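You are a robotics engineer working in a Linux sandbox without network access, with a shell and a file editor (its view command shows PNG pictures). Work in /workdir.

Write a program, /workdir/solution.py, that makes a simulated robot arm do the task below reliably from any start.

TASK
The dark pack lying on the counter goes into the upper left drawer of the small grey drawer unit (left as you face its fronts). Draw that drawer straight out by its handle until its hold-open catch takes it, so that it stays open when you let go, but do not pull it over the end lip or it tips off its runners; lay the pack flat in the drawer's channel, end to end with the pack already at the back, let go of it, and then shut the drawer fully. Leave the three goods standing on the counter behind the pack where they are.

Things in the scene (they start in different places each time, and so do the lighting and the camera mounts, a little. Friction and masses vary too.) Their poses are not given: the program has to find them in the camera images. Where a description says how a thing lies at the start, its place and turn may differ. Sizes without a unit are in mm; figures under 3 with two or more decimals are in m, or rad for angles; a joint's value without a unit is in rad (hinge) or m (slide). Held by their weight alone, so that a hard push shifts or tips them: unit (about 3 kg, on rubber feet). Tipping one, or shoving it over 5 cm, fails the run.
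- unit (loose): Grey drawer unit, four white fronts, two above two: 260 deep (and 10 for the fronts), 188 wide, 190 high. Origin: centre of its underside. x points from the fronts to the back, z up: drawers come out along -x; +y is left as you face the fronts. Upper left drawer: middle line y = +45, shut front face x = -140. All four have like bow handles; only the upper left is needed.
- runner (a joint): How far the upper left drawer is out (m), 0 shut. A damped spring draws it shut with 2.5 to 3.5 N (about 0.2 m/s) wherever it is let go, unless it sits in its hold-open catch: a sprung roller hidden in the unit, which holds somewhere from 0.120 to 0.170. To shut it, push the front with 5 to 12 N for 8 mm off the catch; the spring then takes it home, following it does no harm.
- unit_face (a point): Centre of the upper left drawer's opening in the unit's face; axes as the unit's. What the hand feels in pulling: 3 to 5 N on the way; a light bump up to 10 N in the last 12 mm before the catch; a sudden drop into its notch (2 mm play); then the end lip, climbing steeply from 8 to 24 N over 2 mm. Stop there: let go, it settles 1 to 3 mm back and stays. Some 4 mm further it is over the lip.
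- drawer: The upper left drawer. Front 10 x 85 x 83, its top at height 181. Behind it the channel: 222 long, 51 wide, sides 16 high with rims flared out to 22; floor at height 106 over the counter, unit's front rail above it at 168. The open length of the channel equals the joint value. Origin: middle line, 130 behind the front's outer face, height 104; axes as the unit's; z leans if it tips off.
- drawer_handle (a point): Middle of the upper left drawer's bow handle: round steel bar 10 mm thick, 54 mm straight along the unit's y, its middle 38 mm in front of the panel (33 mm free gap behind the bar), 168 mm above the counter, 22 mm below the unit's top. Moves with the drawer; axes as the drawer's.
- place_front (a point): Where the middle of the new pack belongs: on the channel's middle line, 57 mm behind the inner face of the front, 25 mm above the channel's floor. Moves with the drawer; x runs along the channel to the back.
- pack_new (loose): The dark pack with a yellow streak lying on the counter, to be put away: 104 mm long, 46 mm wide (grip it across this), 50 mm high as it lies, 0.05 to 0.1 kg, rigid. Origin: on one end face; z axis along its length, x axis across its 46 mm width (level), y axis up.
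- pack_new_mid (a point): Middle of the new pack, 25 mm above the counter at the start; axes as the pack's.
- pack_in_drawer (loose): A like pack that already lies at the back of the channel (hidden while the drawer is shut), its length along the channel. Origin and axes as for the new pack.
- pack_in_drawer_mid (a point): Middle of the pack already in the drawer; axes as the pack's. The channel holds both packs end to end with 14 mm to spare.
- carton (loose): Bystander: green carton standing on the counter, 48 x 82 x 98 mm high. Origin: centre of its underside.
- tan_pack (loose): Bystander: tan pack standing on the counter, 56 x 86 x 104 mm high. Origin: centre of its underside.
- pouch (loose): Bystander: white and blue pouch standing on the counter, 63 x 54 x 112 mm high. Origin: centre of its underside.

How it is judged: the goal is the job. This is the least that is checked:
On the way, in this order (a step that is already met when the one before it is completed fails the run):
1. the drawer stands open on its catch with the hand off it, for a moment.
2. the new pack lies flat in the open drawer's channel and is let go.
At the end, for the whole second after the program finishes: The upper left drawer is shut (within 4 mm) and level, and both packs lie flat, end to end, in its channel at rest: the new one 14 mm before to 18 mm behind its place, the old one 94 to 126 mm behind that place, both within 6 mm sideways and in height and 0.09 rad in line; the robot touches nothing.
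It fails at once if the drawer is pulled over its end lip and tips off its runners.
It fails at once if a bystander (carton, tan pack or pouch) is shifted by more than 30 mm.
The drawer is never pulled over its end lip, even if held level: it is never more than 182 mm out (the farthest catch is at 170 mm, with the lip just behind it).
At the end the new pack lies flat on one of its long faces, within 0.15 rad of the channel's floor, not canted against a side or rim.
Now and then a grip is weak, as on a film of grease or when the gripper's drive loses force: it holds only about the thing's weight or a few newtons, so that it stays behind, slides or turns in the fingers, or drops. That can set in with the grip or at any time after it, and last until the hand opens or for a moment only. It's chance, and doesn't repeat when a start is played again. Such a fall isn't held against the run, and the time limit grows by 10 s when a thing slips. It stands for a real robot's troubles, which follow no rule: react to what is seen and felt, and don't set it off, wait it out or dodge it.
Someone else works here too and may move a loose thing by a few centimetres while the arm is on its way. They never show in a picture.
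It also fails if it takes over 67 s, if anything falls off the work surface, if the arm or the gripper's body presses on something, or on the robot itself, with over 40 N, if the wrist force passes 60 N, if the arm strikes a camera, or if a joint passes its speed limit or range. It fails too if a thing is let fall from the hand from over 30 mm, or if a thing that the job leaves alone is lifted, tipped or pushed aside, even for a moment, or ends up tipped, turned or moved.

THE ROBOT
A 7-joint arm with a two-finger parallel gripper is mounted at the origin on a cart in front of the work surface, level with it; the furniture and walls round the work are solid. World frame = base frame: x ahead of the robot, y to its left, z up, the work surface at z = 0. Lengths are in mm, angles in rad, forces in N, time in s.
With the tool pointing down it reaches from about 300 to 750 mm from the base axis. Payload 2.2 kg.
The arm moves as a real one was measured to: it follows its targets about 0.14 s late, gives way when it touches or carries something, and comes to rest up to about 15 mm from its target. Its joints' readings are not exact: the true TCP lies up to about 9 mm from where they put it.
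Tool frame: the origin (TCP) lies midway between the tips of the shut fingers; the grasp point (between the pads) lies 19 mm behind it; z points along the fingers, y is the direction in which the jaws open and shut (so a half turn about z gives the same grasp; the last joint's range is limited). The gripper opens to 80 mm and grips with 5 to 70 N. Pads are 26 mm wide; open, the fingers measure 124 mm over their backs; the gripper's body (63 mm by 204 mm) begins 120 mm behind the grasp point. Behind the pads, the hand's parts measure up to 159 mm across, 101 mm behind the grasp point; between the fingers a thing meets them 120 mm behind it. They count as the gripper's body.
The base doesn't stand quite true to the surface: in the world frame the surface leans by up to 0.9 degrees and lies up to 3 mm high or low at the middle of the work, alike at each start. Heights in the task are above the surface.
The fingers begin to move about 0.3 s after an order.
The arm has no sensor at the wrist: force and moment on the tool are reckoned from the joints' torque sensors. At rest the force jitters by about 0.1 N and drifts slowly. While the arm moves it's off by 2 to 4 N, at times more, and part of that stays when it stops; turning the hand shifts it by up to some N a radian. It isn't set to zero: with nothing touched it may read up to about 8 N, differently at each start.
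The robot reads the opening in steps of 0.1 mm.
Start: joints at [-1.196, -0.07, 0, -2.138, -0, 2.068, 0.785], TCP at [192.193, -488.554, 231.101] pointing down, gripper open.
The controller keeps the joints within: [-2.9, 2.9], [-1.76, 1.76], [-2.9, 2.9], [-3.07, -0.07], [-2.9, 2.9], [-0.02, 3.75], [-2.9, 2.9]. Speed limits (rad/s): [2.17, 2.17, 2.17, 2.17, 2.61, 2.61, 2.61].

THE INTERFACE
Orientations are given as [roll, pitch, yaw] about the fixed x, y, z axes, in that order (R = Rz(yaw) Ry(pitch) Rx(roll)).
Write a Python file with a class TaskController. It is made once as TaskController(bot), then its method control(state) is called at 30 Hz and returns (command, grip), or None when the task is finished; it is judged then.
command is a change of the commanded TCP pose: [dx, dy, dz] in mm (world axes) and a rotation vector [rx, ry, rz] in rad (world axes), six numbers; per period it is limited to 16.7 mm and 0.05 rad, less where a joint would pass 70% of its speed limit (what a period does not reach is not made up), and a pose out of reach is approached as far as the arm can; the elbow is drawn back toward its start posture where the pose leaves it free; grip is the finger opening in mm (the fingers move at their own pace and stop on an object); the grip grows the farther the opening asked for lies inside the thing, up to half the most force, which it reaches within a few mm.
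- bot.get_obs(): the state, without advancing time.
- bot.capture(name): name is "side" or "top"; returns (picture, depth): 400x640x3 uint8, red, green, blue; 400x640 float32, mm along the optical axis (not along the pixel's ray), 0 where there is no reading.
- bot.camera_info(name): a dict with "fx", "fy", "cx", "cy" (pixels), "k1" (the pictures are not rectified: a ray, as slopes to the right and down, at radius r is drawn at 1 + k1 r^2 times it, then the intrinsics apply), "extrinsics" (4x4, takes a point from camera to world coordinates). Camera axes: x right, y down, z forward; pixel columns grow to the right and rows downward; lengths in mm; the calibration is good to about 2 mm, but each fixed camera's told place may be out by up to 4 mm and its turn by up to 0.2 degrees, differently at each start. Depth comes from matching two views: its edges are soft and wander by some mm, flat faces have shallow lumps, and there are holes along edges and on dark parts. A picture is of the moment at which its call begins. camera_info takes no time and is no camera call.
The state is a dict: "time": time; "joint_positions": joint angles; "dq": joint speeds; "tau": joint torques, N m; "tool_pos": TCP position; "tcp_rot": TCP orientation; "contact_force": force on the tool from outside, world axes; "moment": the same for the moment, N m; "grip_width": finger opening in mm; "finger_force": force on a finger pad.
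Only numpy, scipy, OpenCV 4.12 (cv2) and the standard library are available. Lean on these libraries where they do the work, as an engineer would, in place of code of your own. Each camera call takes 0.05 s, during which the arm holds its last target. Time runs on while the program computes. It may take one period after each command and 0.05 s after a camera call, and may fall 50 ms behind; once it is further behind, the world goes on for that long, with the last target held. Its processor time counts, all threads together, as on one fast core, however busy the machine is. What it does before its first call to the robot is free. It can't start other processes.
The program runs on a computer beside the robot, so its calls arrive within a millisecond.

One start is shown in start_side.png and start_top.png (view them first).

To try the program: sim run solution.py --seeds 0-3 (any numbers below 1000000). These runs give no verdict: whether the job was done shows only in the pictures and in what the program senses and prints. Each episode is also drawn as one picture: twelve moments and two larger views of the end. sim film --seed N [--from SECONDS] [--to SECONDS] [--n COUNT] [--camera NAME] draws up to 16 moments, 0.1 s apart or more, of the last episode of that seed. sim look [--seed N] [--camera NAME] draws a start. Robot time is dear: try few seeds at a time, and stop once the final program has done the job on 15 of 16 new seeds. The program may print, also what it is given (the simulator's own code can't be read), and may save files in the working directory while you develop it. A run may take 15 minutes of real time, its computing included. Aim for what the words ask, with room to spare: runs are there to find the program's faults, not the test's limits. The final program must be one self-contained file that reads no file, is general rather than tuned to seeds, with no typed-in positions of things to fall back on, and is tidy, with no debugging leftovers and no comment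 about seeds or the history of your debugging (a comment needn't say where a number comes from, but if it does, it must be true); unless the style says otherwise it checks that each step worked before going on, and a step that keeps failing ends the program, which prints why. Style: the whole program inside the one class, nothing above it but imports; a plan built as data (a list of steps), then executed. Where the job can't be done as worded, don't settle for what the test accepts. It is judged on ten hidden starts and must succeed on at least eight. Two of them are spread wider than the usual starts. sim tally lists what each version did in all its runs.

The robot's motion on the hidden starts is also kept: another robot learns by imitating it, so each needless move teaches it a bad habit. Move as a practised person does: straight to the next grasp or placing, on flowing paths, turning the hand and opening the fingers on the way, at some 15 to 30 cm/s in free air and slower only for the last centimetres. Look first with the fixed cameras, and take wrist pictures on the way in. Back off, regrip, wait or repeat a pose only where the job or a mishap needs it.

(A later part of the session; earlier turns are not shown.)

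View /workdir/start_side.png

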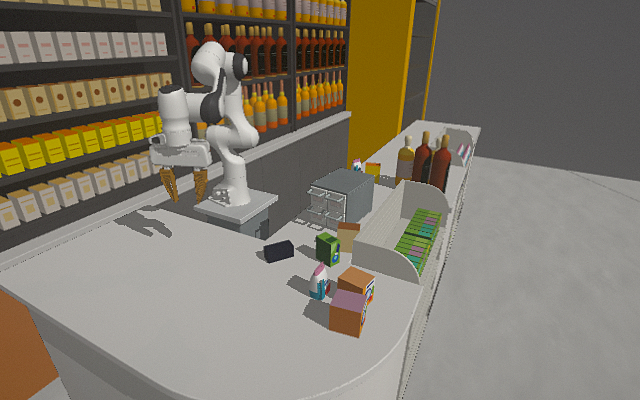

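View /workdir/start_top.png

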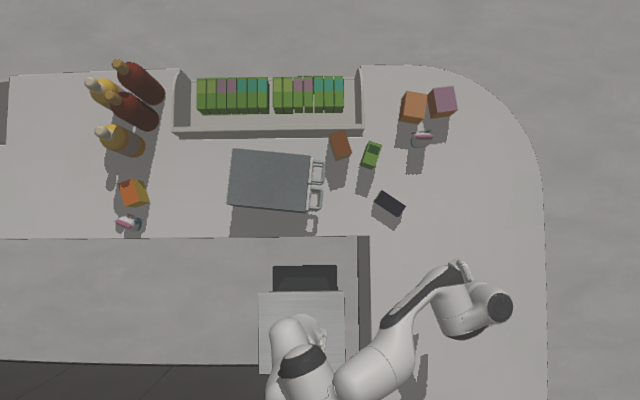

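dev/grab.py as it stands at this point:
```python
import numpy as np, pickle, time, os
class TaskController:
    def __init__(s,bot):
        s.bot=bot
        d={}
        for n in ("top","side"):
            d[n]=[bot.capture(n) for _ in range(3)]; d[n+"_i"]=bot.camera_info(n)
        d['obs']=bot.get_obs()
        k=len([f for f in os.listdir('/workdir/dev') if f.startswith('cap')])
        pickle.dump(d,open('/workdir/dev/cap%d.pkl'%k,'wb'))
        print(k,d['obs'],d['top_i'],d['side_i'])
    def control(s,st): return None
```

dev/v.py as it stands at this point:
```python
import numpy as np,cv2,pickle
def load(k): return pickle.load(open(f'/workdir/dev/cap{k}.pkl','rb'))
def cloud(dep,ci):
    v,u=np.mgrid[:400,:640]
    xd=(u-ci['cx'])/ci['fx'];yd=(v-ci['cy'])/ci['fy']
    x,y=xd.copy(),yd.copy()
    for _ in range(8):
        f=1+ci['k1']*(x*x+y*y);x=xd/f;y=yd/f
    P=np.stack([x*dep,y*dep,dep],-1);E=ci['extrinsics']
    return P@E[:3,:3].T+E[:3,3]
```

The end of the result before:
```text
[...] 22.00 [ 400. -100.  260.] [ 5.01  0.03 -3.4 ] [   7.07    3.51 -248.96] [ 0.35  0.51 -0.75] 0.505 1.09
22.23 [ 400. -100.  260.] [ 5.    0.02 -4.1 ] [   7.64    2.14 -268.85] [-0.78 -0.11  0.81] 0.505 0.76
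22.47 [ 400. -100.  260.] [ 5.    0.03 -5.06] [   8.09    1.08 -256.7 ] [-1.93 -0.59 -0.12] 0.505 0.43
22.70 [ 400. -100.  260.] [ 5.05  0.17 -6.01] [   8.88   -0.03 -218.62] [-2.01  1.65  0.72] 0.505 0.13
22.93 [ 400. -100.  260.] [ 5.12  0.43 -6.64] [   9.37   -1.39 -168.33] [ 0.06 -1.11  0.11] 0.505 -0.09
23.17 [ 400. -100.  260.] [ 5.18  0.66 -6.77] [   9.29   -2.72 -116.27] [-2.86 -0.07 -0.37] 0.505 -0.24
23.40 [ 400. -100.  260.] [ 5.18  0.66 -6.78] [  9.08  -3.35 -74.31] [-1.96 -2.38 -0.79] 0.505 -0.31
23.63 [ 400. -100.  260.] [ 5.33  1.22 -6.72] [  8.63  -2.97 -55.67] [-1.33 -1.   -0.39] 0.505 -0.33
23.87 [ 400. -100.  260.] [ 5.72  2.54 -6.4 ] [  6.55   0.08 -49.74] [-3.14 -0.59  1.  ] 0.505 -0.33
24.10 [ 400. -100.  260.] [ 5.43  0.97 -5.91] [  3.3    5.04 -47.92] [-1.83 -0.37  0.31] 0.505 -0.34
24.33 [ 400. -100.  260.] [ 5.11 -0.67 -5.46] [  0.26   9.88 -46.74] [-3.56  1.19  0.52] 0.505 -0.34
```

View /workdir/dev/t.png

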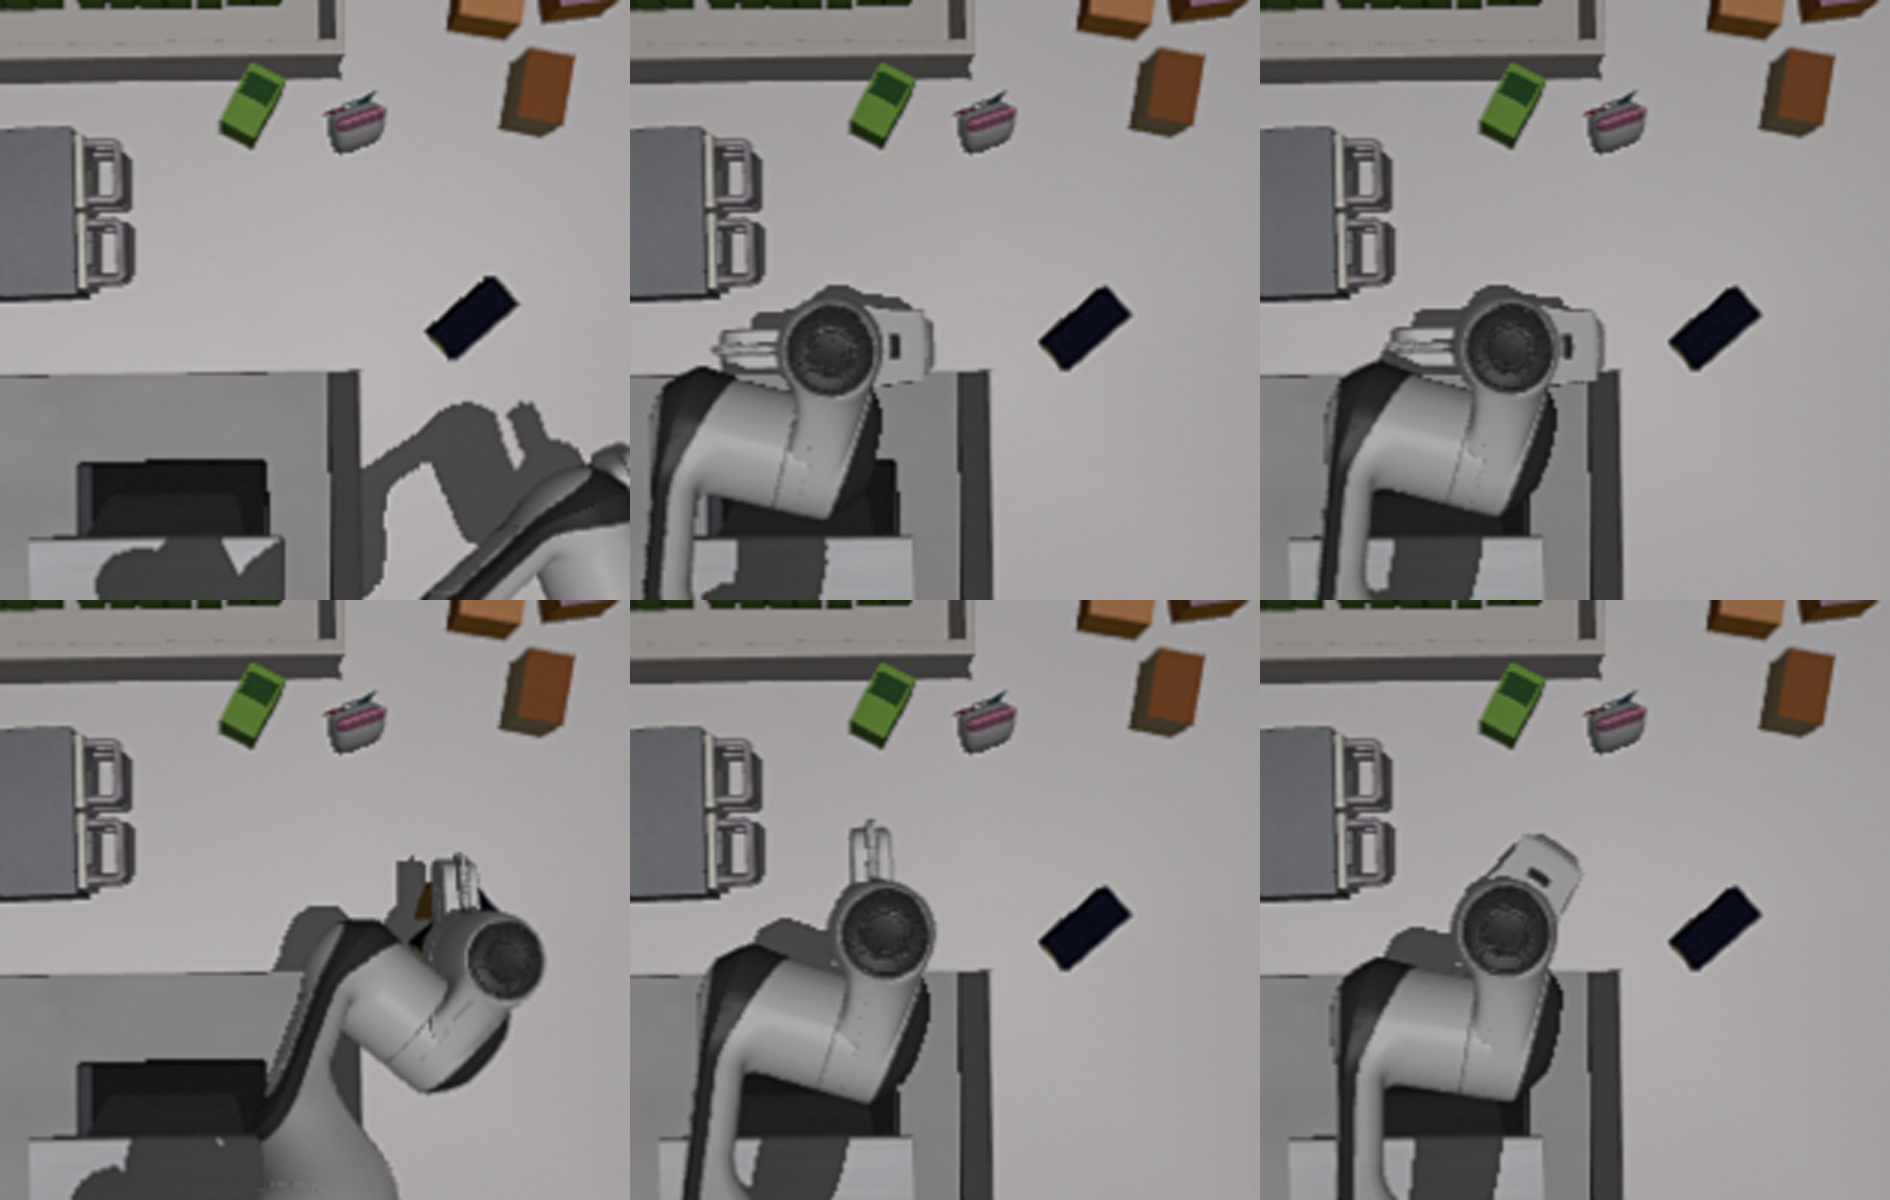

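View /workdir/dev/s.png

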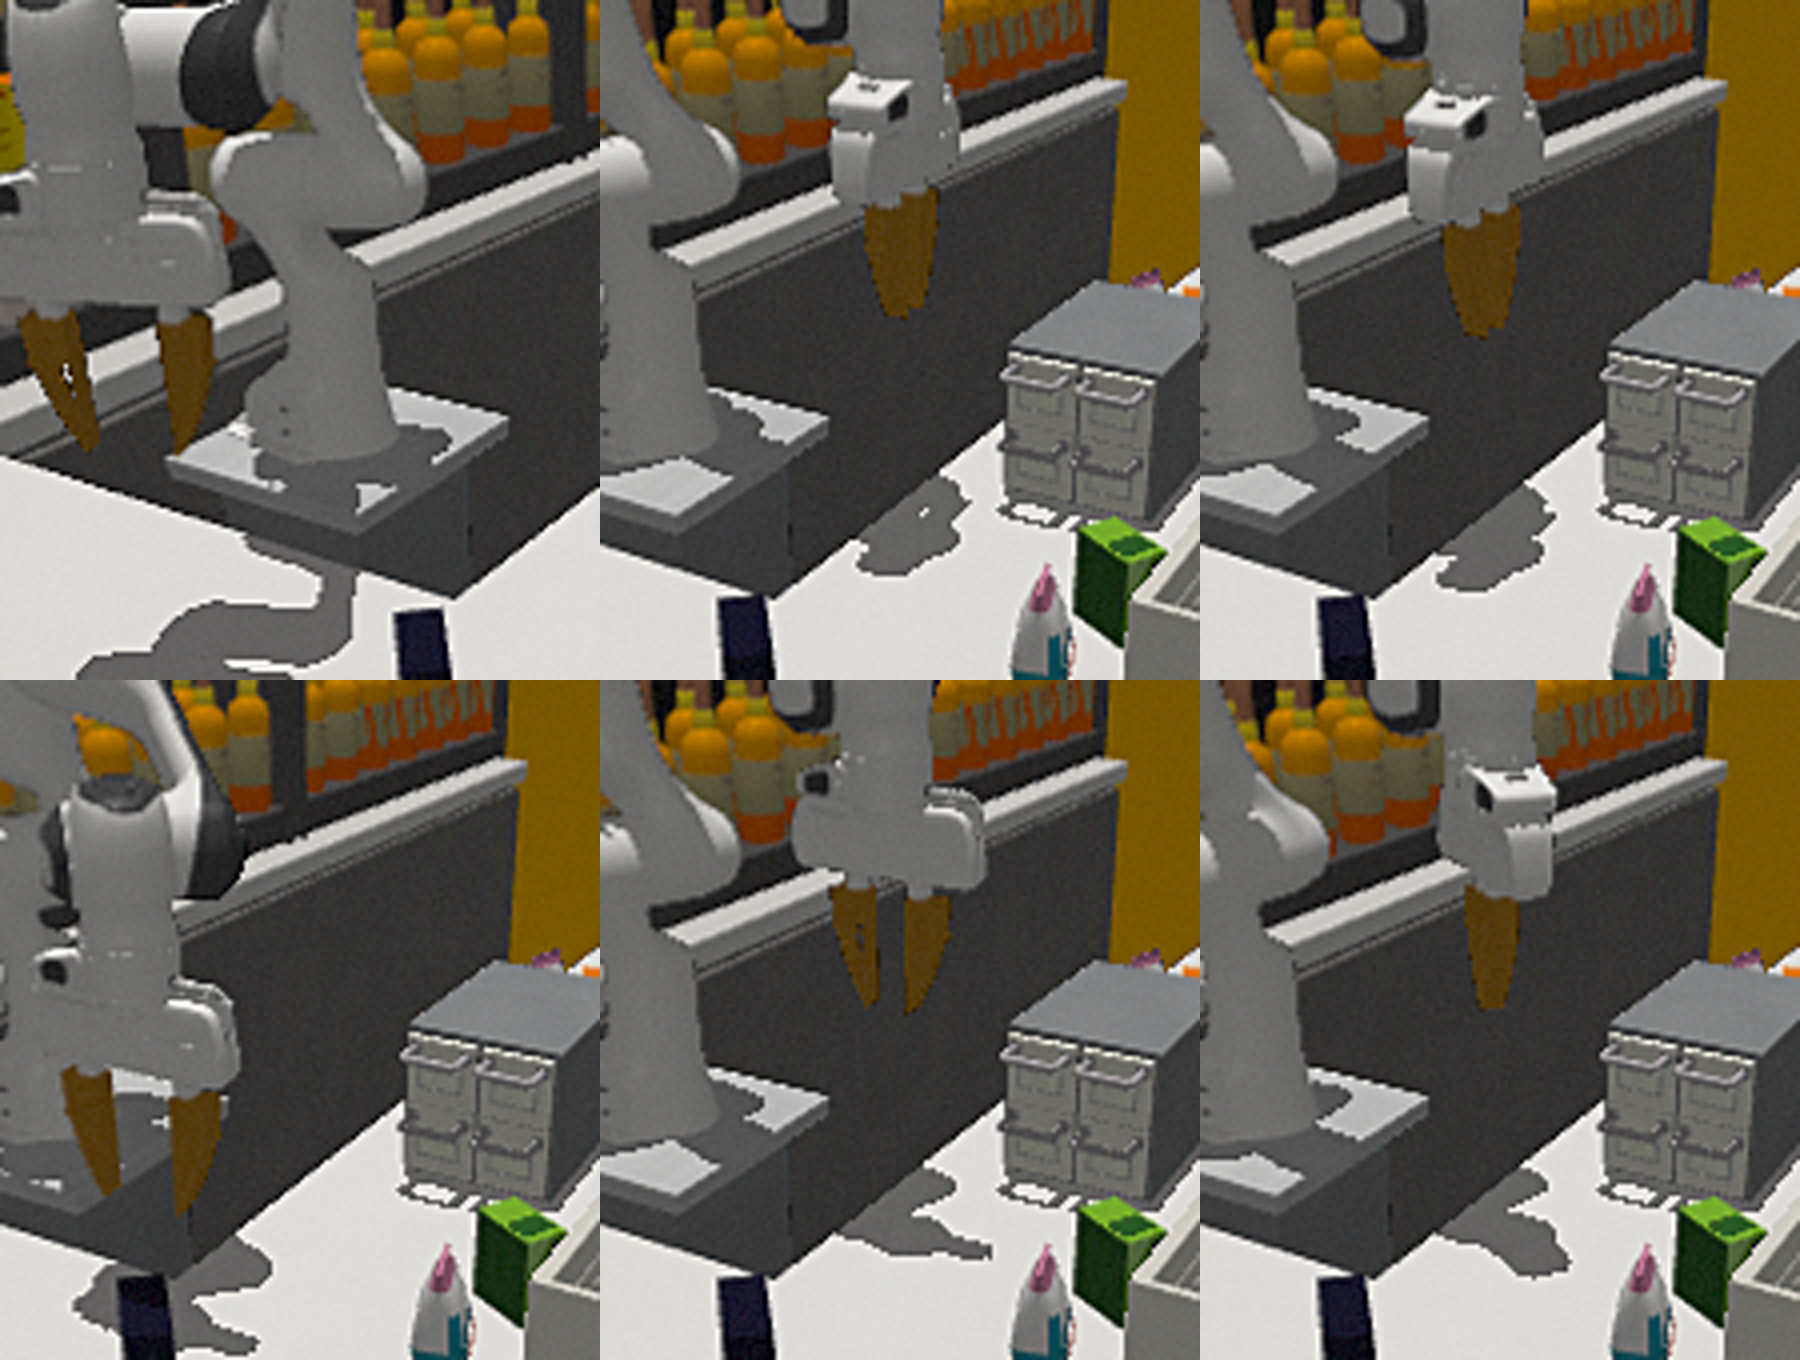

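```bash
cd /workdir; cat > dev/grab.py <<'E'
import pickle
class TaskController:
    def __init__(s,bot):
        d={}
        for n in ("top","side"):
            d[n]=[bot.capture(n)]; d[n+"_i"]=bot.camera_info(n)
        d['obs']=bot.get_obs()
        k=int(d['top_i']['extrinsics'][0,3]*1000)
        pickle.dump(d,open('/workdir/dev/cap%d.pkl'%k,'wb')); print(k)
    def control(s,st): return None
E
sim run dev/grab.py --seeds 6-21 | grep -E '^    ' | xargs; cd dev; cat > st.py <<'E'
from v import *
import glob
np.set_printoptions(precision=1,suppress=True,linewidth=200)
T=[]
for f in sorted(glob.glob('cap*.pkl')):
    d=pickle.load(open(f,'rb'));im,dep=d['top'][0];P=cloud(dep,d['top_i'])
    m=((abs(P[...,2]-190)<12)&(dep>0)&(P[...,0]>250)).astype(np.uint8)
    m=cv2.morphologyEx(m,cv2.MORPH_CLOSE,np.ones((3,3)));m=cv2.morphologyEx(m,cv2.MORPH_OPEN,np.ones((9,9)))
    n,l,s,c=cv2.connectedComponentsWithStats(m);k=1+s[1:,4].argmax();q=P[(l==k)&(abs(P[...,2]-190)<12)]
    r=cv2.minAreaRect(q[:,:2].astype(np.float32))
    a=np.radians(r[2]+(0 if r[1][0]>r[1][1] else 90));a%=np.pi
    h=np.array(r[0])+(-172-170)*np.array([np.cos(a),np.sin(a)])+45*np.array([-np.sin(a),np.cos(a)])
    m=((im.max(2)<60)&(abs(P[...,2]-50)<10)&(P[...,0]>250)&(P[...,0]<600)).astype(np.uint8)
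    n,l,s,c=cv2.connectedComponentsWithStats(m);k=1+s[1:,4].argmax();p=P[l==k];r2=cv2.minAreaRect(p[:,:2].astype(np.float32))
    t=P[(abs(P[...,2])<12)&(P[...,0]>280)&(P[...,0]<650)&(dep>0)&(abs(P[...,1])<600)];pl=np.linalg.lstsq(np.c_[t[:,:2]-[450,-100],np.ones(len(t))],t[:,2],rcond=None)[0]
    print(f,np.array(r[0]),np.array(r[1]),round(np.degrees(a)),q[:,2].mean().round(1),'openh',h,'pack',np.array(r2[0]),round(r2[2]+(0 if r2[1][0]>r2[1][1] else 90)),'d',np.linalg.norm(h-r2[0]).round(),im[l==k].mean(0),pl*[1000,1000,1])
    T.append(im[80:260,180:470,::-1])
T+=[T[0]*0]*2
cv2.imwrite('t.png',cv2.resize(np.vstack([np.hstack(T[i:i+6]) for i in range(0,24,6)]),None,fx=1.1,fy=1.1))
E
python3 st.py
```

View /workdir/dev/t.png

```text
399788 417050 389937 387422 403622 392818 396799 414680 390847 393205 390060 412605 385054 395149 421050 413824
cap0.pkl [538.6 200.6] [182.1 261.3] 90 190.3 openh [ 494.  -141.5] pack [ 417.7 -395.4] 130 d 265.0 [11.8 12.7 25.6] [-6.1 -2.4  2.4]
cap1.pkl [571.3 278.7] [261.9 182.9] 80 185.6 openh [469.4 -50.8] pack [ 436.2 -383.1] 155 d 334.0 [11.9 12.3 26.3] [-7.   0.6 -4. ]
cap2.pkl [579.3 248.4] [185.8 264.8] 99 188.4 openh [586.5 -96.5] pack [ 443.  -331.8] 113 d 276.0 [11.1 11.2 22.5] [-10.9   2.4  -0.4]
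cap3.pkl [548.6 154.7] [262.6 183.1] 79 185.3 openh [ 437.4 -171.9] pack [ 460.3 -356.8] 14 d 186.0 [11.2 12.5 25.6] [-7.2 -0.3 -4.5]
cap385054.pkl [477.3 326.5] [267.7 182.1] 80 188.8 openh [374.9  -2.9] pack [ 339.2 -339.9] 110 d 339.0 [11.  12.4 24.2] [-12.5   3.3  -1.6]
cap387422.pkl [530.  153.2] [185.2 258. ] 94 187.1 openh [ 509.5 -191.1] pack [ 483. -277.] 34 d 90.0 [12.  12.9 26.8] [-7.1 -0.2 -1.6]
cap389937.pkl [538.4 235. ] [186.9 264.5] 95 186.5 openh [ 524.6 -109.6] pack [ 412.1 -351.9] 84 d 267.0 [14.2 14.6 28.6] [-10.4   0.6  -2.7]
cap390060.pkl [584.8 255.5] [270.4 185.6] 86 187.8 openh [515.4 -82.4] pack [ 428.5 -266.2] 116 d 203.0 [12.4 13.  28.2] [-10.8  -2.9   0. ]
cap390847.pkl [575.9 258.5] [190.  263.7] 98 188.0 openh [577.7 -86.5] pack [ 524.8 -247.2] 19 d 169.0 [11.7 12.8 26.1] [-10.5  -0.9   0.2]
cap392818.pkl [491.8  89.9] [257.2 182.8] 80 186.2 openh [ 386.7 -238.6] pack [ 458.1 -350.3] 128 d 133.0 [ 9.5 10.5 24.2] [-10.2  -0.8  -3.2]
cap393205.pkl [550.5 155.5] [259.6 183.9] 79 185.4 openh [ 442.5 -172.1] pack [ 551.2 -361.3] 176 d 218.0 [48.7 48.6 55.2] [-7.9  0.8 -4.1]
cap395149.pkl [582.  288.7] [262.2 184.4] 79 184.2 openh [473.4 -38.8] pack [ 430.2 -326.4] 180 d 291.0 [18.4 19.  28.8] [-7.4  0.5 -5.3]
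cap396799.pkl [529.4 155.5] [262.8 182.4] 82 188.4 openh [ 436.8 -176.8] pack [ 425.4 -441.3] 42 d 265.0 [12.  13.4 26.9] [-7.5  0.3 -1.5]
cap399788.pkl [546.  138.5] [266.6 186.1] 87 193.1 openh [ 482.7 -200.5] pack [ 503.7 -379.6] 9 d 180.0 [42.4 41.6 47.4] [-5.5 -1.5  5.2]
cap4.pkl [506.7 159.1] [260.3 182.4] 78 186.4 openh [ 393.8 -166.8] pack [ 346.6 -377.2] 24 d 216.0 [12.9 13.5 28.3] [-8.  -1.5 -2. ]
cap403622.pkl [538.1  91.7] [260.8 182.8] 82 188.3 openh [ 443.5 -240. ] pack [ 451.3 -169.5] 138 d 71.0 [43.2 42.3 47.7] [-7.8  2.3 -1.5]
cap412605.pkl [525.2 214.1] [257.5 182. ] 87 184.4 openh [ 460.1 -124.7] pack [ 425.9 -196.6] 81 d 80.0 [38.1 38.4 41.1] [-8.1  0.1 -3.8]
cap413824.pkl [591.4 217.1] [268.8 184. ] 80 191.1 openh [ 489.  -112.3] pack [ 508.5 -319.5] 162 d 208.0 [34.  33.9 41. ] [-4.6  2.9  1.5]
cap414680.pkl [587.2 144. ] [263.8 184.9] 84 190.6 openh [ 509.5 -192.1] pack [ 567.1 -259.7] 71 d 89.0 [43.3 43.3 47.7] [-7.  -0.8  2.6]
cap417050.pkl [595.7 196.2] [264.5 186. ] 83 189.0 openh [ 511.6 -138.3] pack [ 488.9 -382.5] 67 d 245.0 [ 8.1  9.4 22.2] [-3.9  0.7  0. ]
cap421050.pkl [597.  236.6] [261.8 185.5] 89 189.6 openh [ 548.8 -105. ] pack [ 401.5 -311.5] 156 d 254.0 [32.1 31.7 37.2] [-9.  -1.9  2.1]
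cap5.pkl [531.7 294.1] [270.1 182.1] 80 186.8 openh [430.5 -35.7] pack [ 393.3 -365.4] 162 d 332.0 [12.1 13.4 28.9] [-8.2 -0.1 -1.5]
```

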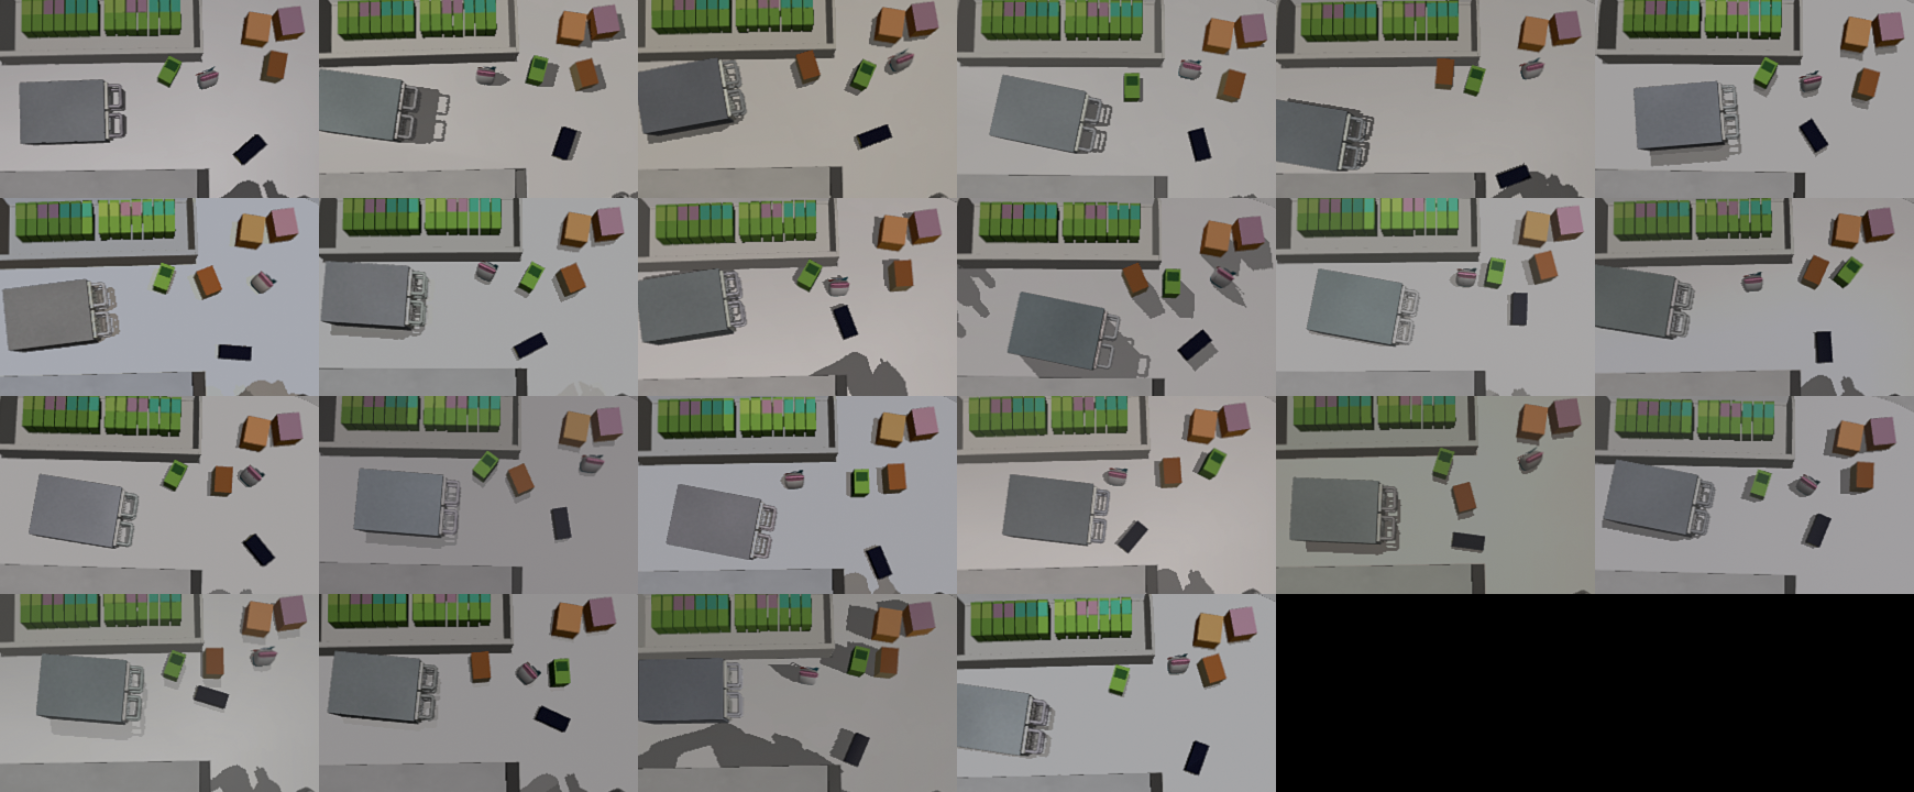

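```bash
cd /workdir/dev; cat > h.py <<'E'
from v import *
from scipy.spatial.transform import Rotation as Rot
from scipy.optimize import least_squares
np.set_printoptions(precision=2,suppress=True,linewidth=200)
def proj(ci,P):
    E=ci['extrinsics'];c=(P-E[:3,3])@E[:3,:3];x=c[...,:2]/c[...,2:];x=x*(1+ci['k1']*(x*x).sum(-1,keepdims=True))
    return x*[ci['fx'],ci['fy']]+[ci['cx'],ci['cy']]
def fk(q):
    T=np.eye(4)
    for (a,d,al),t in zip([(0,333,0),(0,0,-1),(0,316,1),(82.5,0,1),(-82.5,384,-1),(0,0,1),(88,0,1)],q):
        A=np.eye(4);A[:3,:3]=Rot.from_euler('XZ',[al*np.pi/2,t]).as_matrix();A[:3,3]=np.array([a,0,0])+A[:3,2]*d;T=T@A
    return T
if __name__=='__main__':
  ims=[]
  for k in (0,1):
    L,C=pickle.load(open(f'e1_{k}.pkl','rb'))
    for d in C:
        o=d['obs'];R=Rot.from_euler('xyz',o['tcp_rot']).as_matrix();p=o['tool_pos']
        T=fk(o['joint_positions'])
        if d is C[0]: print(T[:3,:3].T@(p-T[:3,3]),Rot.from_matrix(T[:3,:3].T@R).as_rotvec())
        for im,dep in d['top']:
            P=(cloud(dep,d['top_i'])-p)@R
            m=(np.hypot(P[...,0],P[...,1])<42)&(P[...,2]<-340)&(im.max(2)<95)&(dep>0)
            print(k,p,m.sum(),P[m].mean(0),end=' | ')
            P=(cloud(d['side'][0][1],d['side_i'])-p)@R
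        print()
        # rectified views
        g=np.mgrid[-60:60:.5,-60:60:.5];Q=p+np.stack([-g[0],-g[1],0*g[0]],-1)-R[:,2]*385
        uv=proj(d['top_i'],Q).astype(np.float32);a=cv2.remap(d['top'][0][0],uv,None,cv2.INTER_LINEAR)[...,::-1].copy();cv2.drawMarker(a,(120,120),(0,0,255))
        Z=(cloud(d['top'][0][1],d['top_i'])-p)@R
        b=cv2.applyColorMap(np.clip((-cv2.remap(Z[...,2].astype(np.float32),uv,None,cv2.INTER_NEAREST)-360)*5,0,255).astype(np.uint8),cv2.COLORMAP_TURBO)
        if d is C[1]: print([round(np.median(-Z[...,2][(abs(np.hypot(*(Z[...,:2]-Z[m].mean(0)[:2]).transpose(2,0,1))-r)<3)&(Z[...,2]<-340)]),1) for r in range(3,45,5)])
        c=proj(d['side_i'],p-R[:,2]*60).astype(int);s=cv2.resize(d['side'][0][0][c[1]-24:c[1]+24,c[0]-24:c[0]+24,::-1],None,fx=5,fy=5,interpolation=cv2.INTER_NEAREST)
        w=o['grip_width']/2
        for sg in(1,-1):
          for x in(13,-13):
            for y,z in((0,0),(0,-38),(22,-38),(0,-115),(39,-115)):
                cv2.circle(s,tuple(((proj(d['side_i'],p+R@[x,sg*(w+y),z])-c+24.5)*5).astype(int).tolist()),1,(255,255,0),-1)
        ims.append(np.vstack([a,b,s]))
  cv2.imwrite('d.png',cv2.resize(np.vstack([np.hstack(ims[:6]),np.hstack(ims[6:])]),None,fx=1.2,fy=1.2))
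E
python3 h.py
```

View /workdir/dev/d.png

```text
[ -0.   -0.  312.3] [ 0.   -0.   -0.79]
0 [ 192.18 -488.51  231.28] 617 [  -1.23   -8.67 -389.05] | 0 [ 192.18 -488.51  231.28] 633 [  -1.33   -9.06 -388.15] | 
0 [394.78 -58.52 257.41] 759 [   2.52   -0.54 -386.95] | 0 [394.78 -58.52 257.41] 779 [   2.97   -0.43 -386.4 ] | 
[np.float64(389.7), np.float64(391.1), np.float64(390.5), np.float64(390.8), np.float64(1407.0), np.float64(1407.0), np.float64(385.5), np.float64(380.2), np.float64(383.6)]
0 [393.93 -96.4  247.58] 793 [   3.43   -1.1  -386.15] | 0 [393.93 -96.4  247.58] 793 [   4.07   -1.55 -386.26] | 
0 [ 376.15 -324.12  129.08] 589 [  -6.     -4.02 -386.24] | 0 [ 376.15 -324.12  129.08] 590 [  -5.35   -4.79 -386.48] | 
0 [ 405.03 -101.41  255.57] 797 [  -2.22   -3.32 -386.83] | 0 [ 405.03 -101.41  255.57] 803 [  -2.15   -3.42 -386.71] | 
0 [ 404.95 -101.52  254.83] 800 [   2.64    2.31 -386.28] | 0 [ 404.95 -101.52  254.83] 798 [   2.18    2.07 -386.36] | 
[ -0.   -0.  312.3] [ 0.   -0.   -0.79]
1 [ 192.18 -488.52  231.28] 541 [  -0.55   -6.54 -383.35] | 1 [ 192.18 -488.52  231.28] 528 [  -0.75   -6.77 -383.06] | 
1 [394.78 -58.52 257.41] 746 [   3.3     0.4  -382.48] | 1 [394.78 -58.52 257.41] 754 [   3.86    0.59 -383.76] | 
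[np.float64(387.1), np.float64(386.1), np.float64(1411.9), np.float64(386.5), np.float64(386.8), np.float64(384.9), np.float64(380.2), np.float64(377.6), np.float64(377.0)]
1 [393.93 -96.4  247.59] 710 [   3.88   -0.38 -383.33] | 1 [393.93 -96.4  247.59] 709 [   3.89   -0.67 -382.71] | 
1 [ 376.14 -324.12  129.08] 505 [  -2.6    -4.1  -383.72] | 1 [ 376.14 -324.12  129.08] 514 [  -2.06   -4.06 -383.12] | 
1 [ 405.03 -101.41  255.58] 671 [  -1.96   -3.3  -383.91] | 1 [ 405.03 -101.41  255.58] 681 [  -2.07   -3.87 -383.91] | 
1 [ 404.95 -101.53  254.82] 720 [   3.29    3.41 -383.19] | 1 [ 404.95 -101.53  254.82] 726 [   3.15    2.81 -382.7 ] |
```

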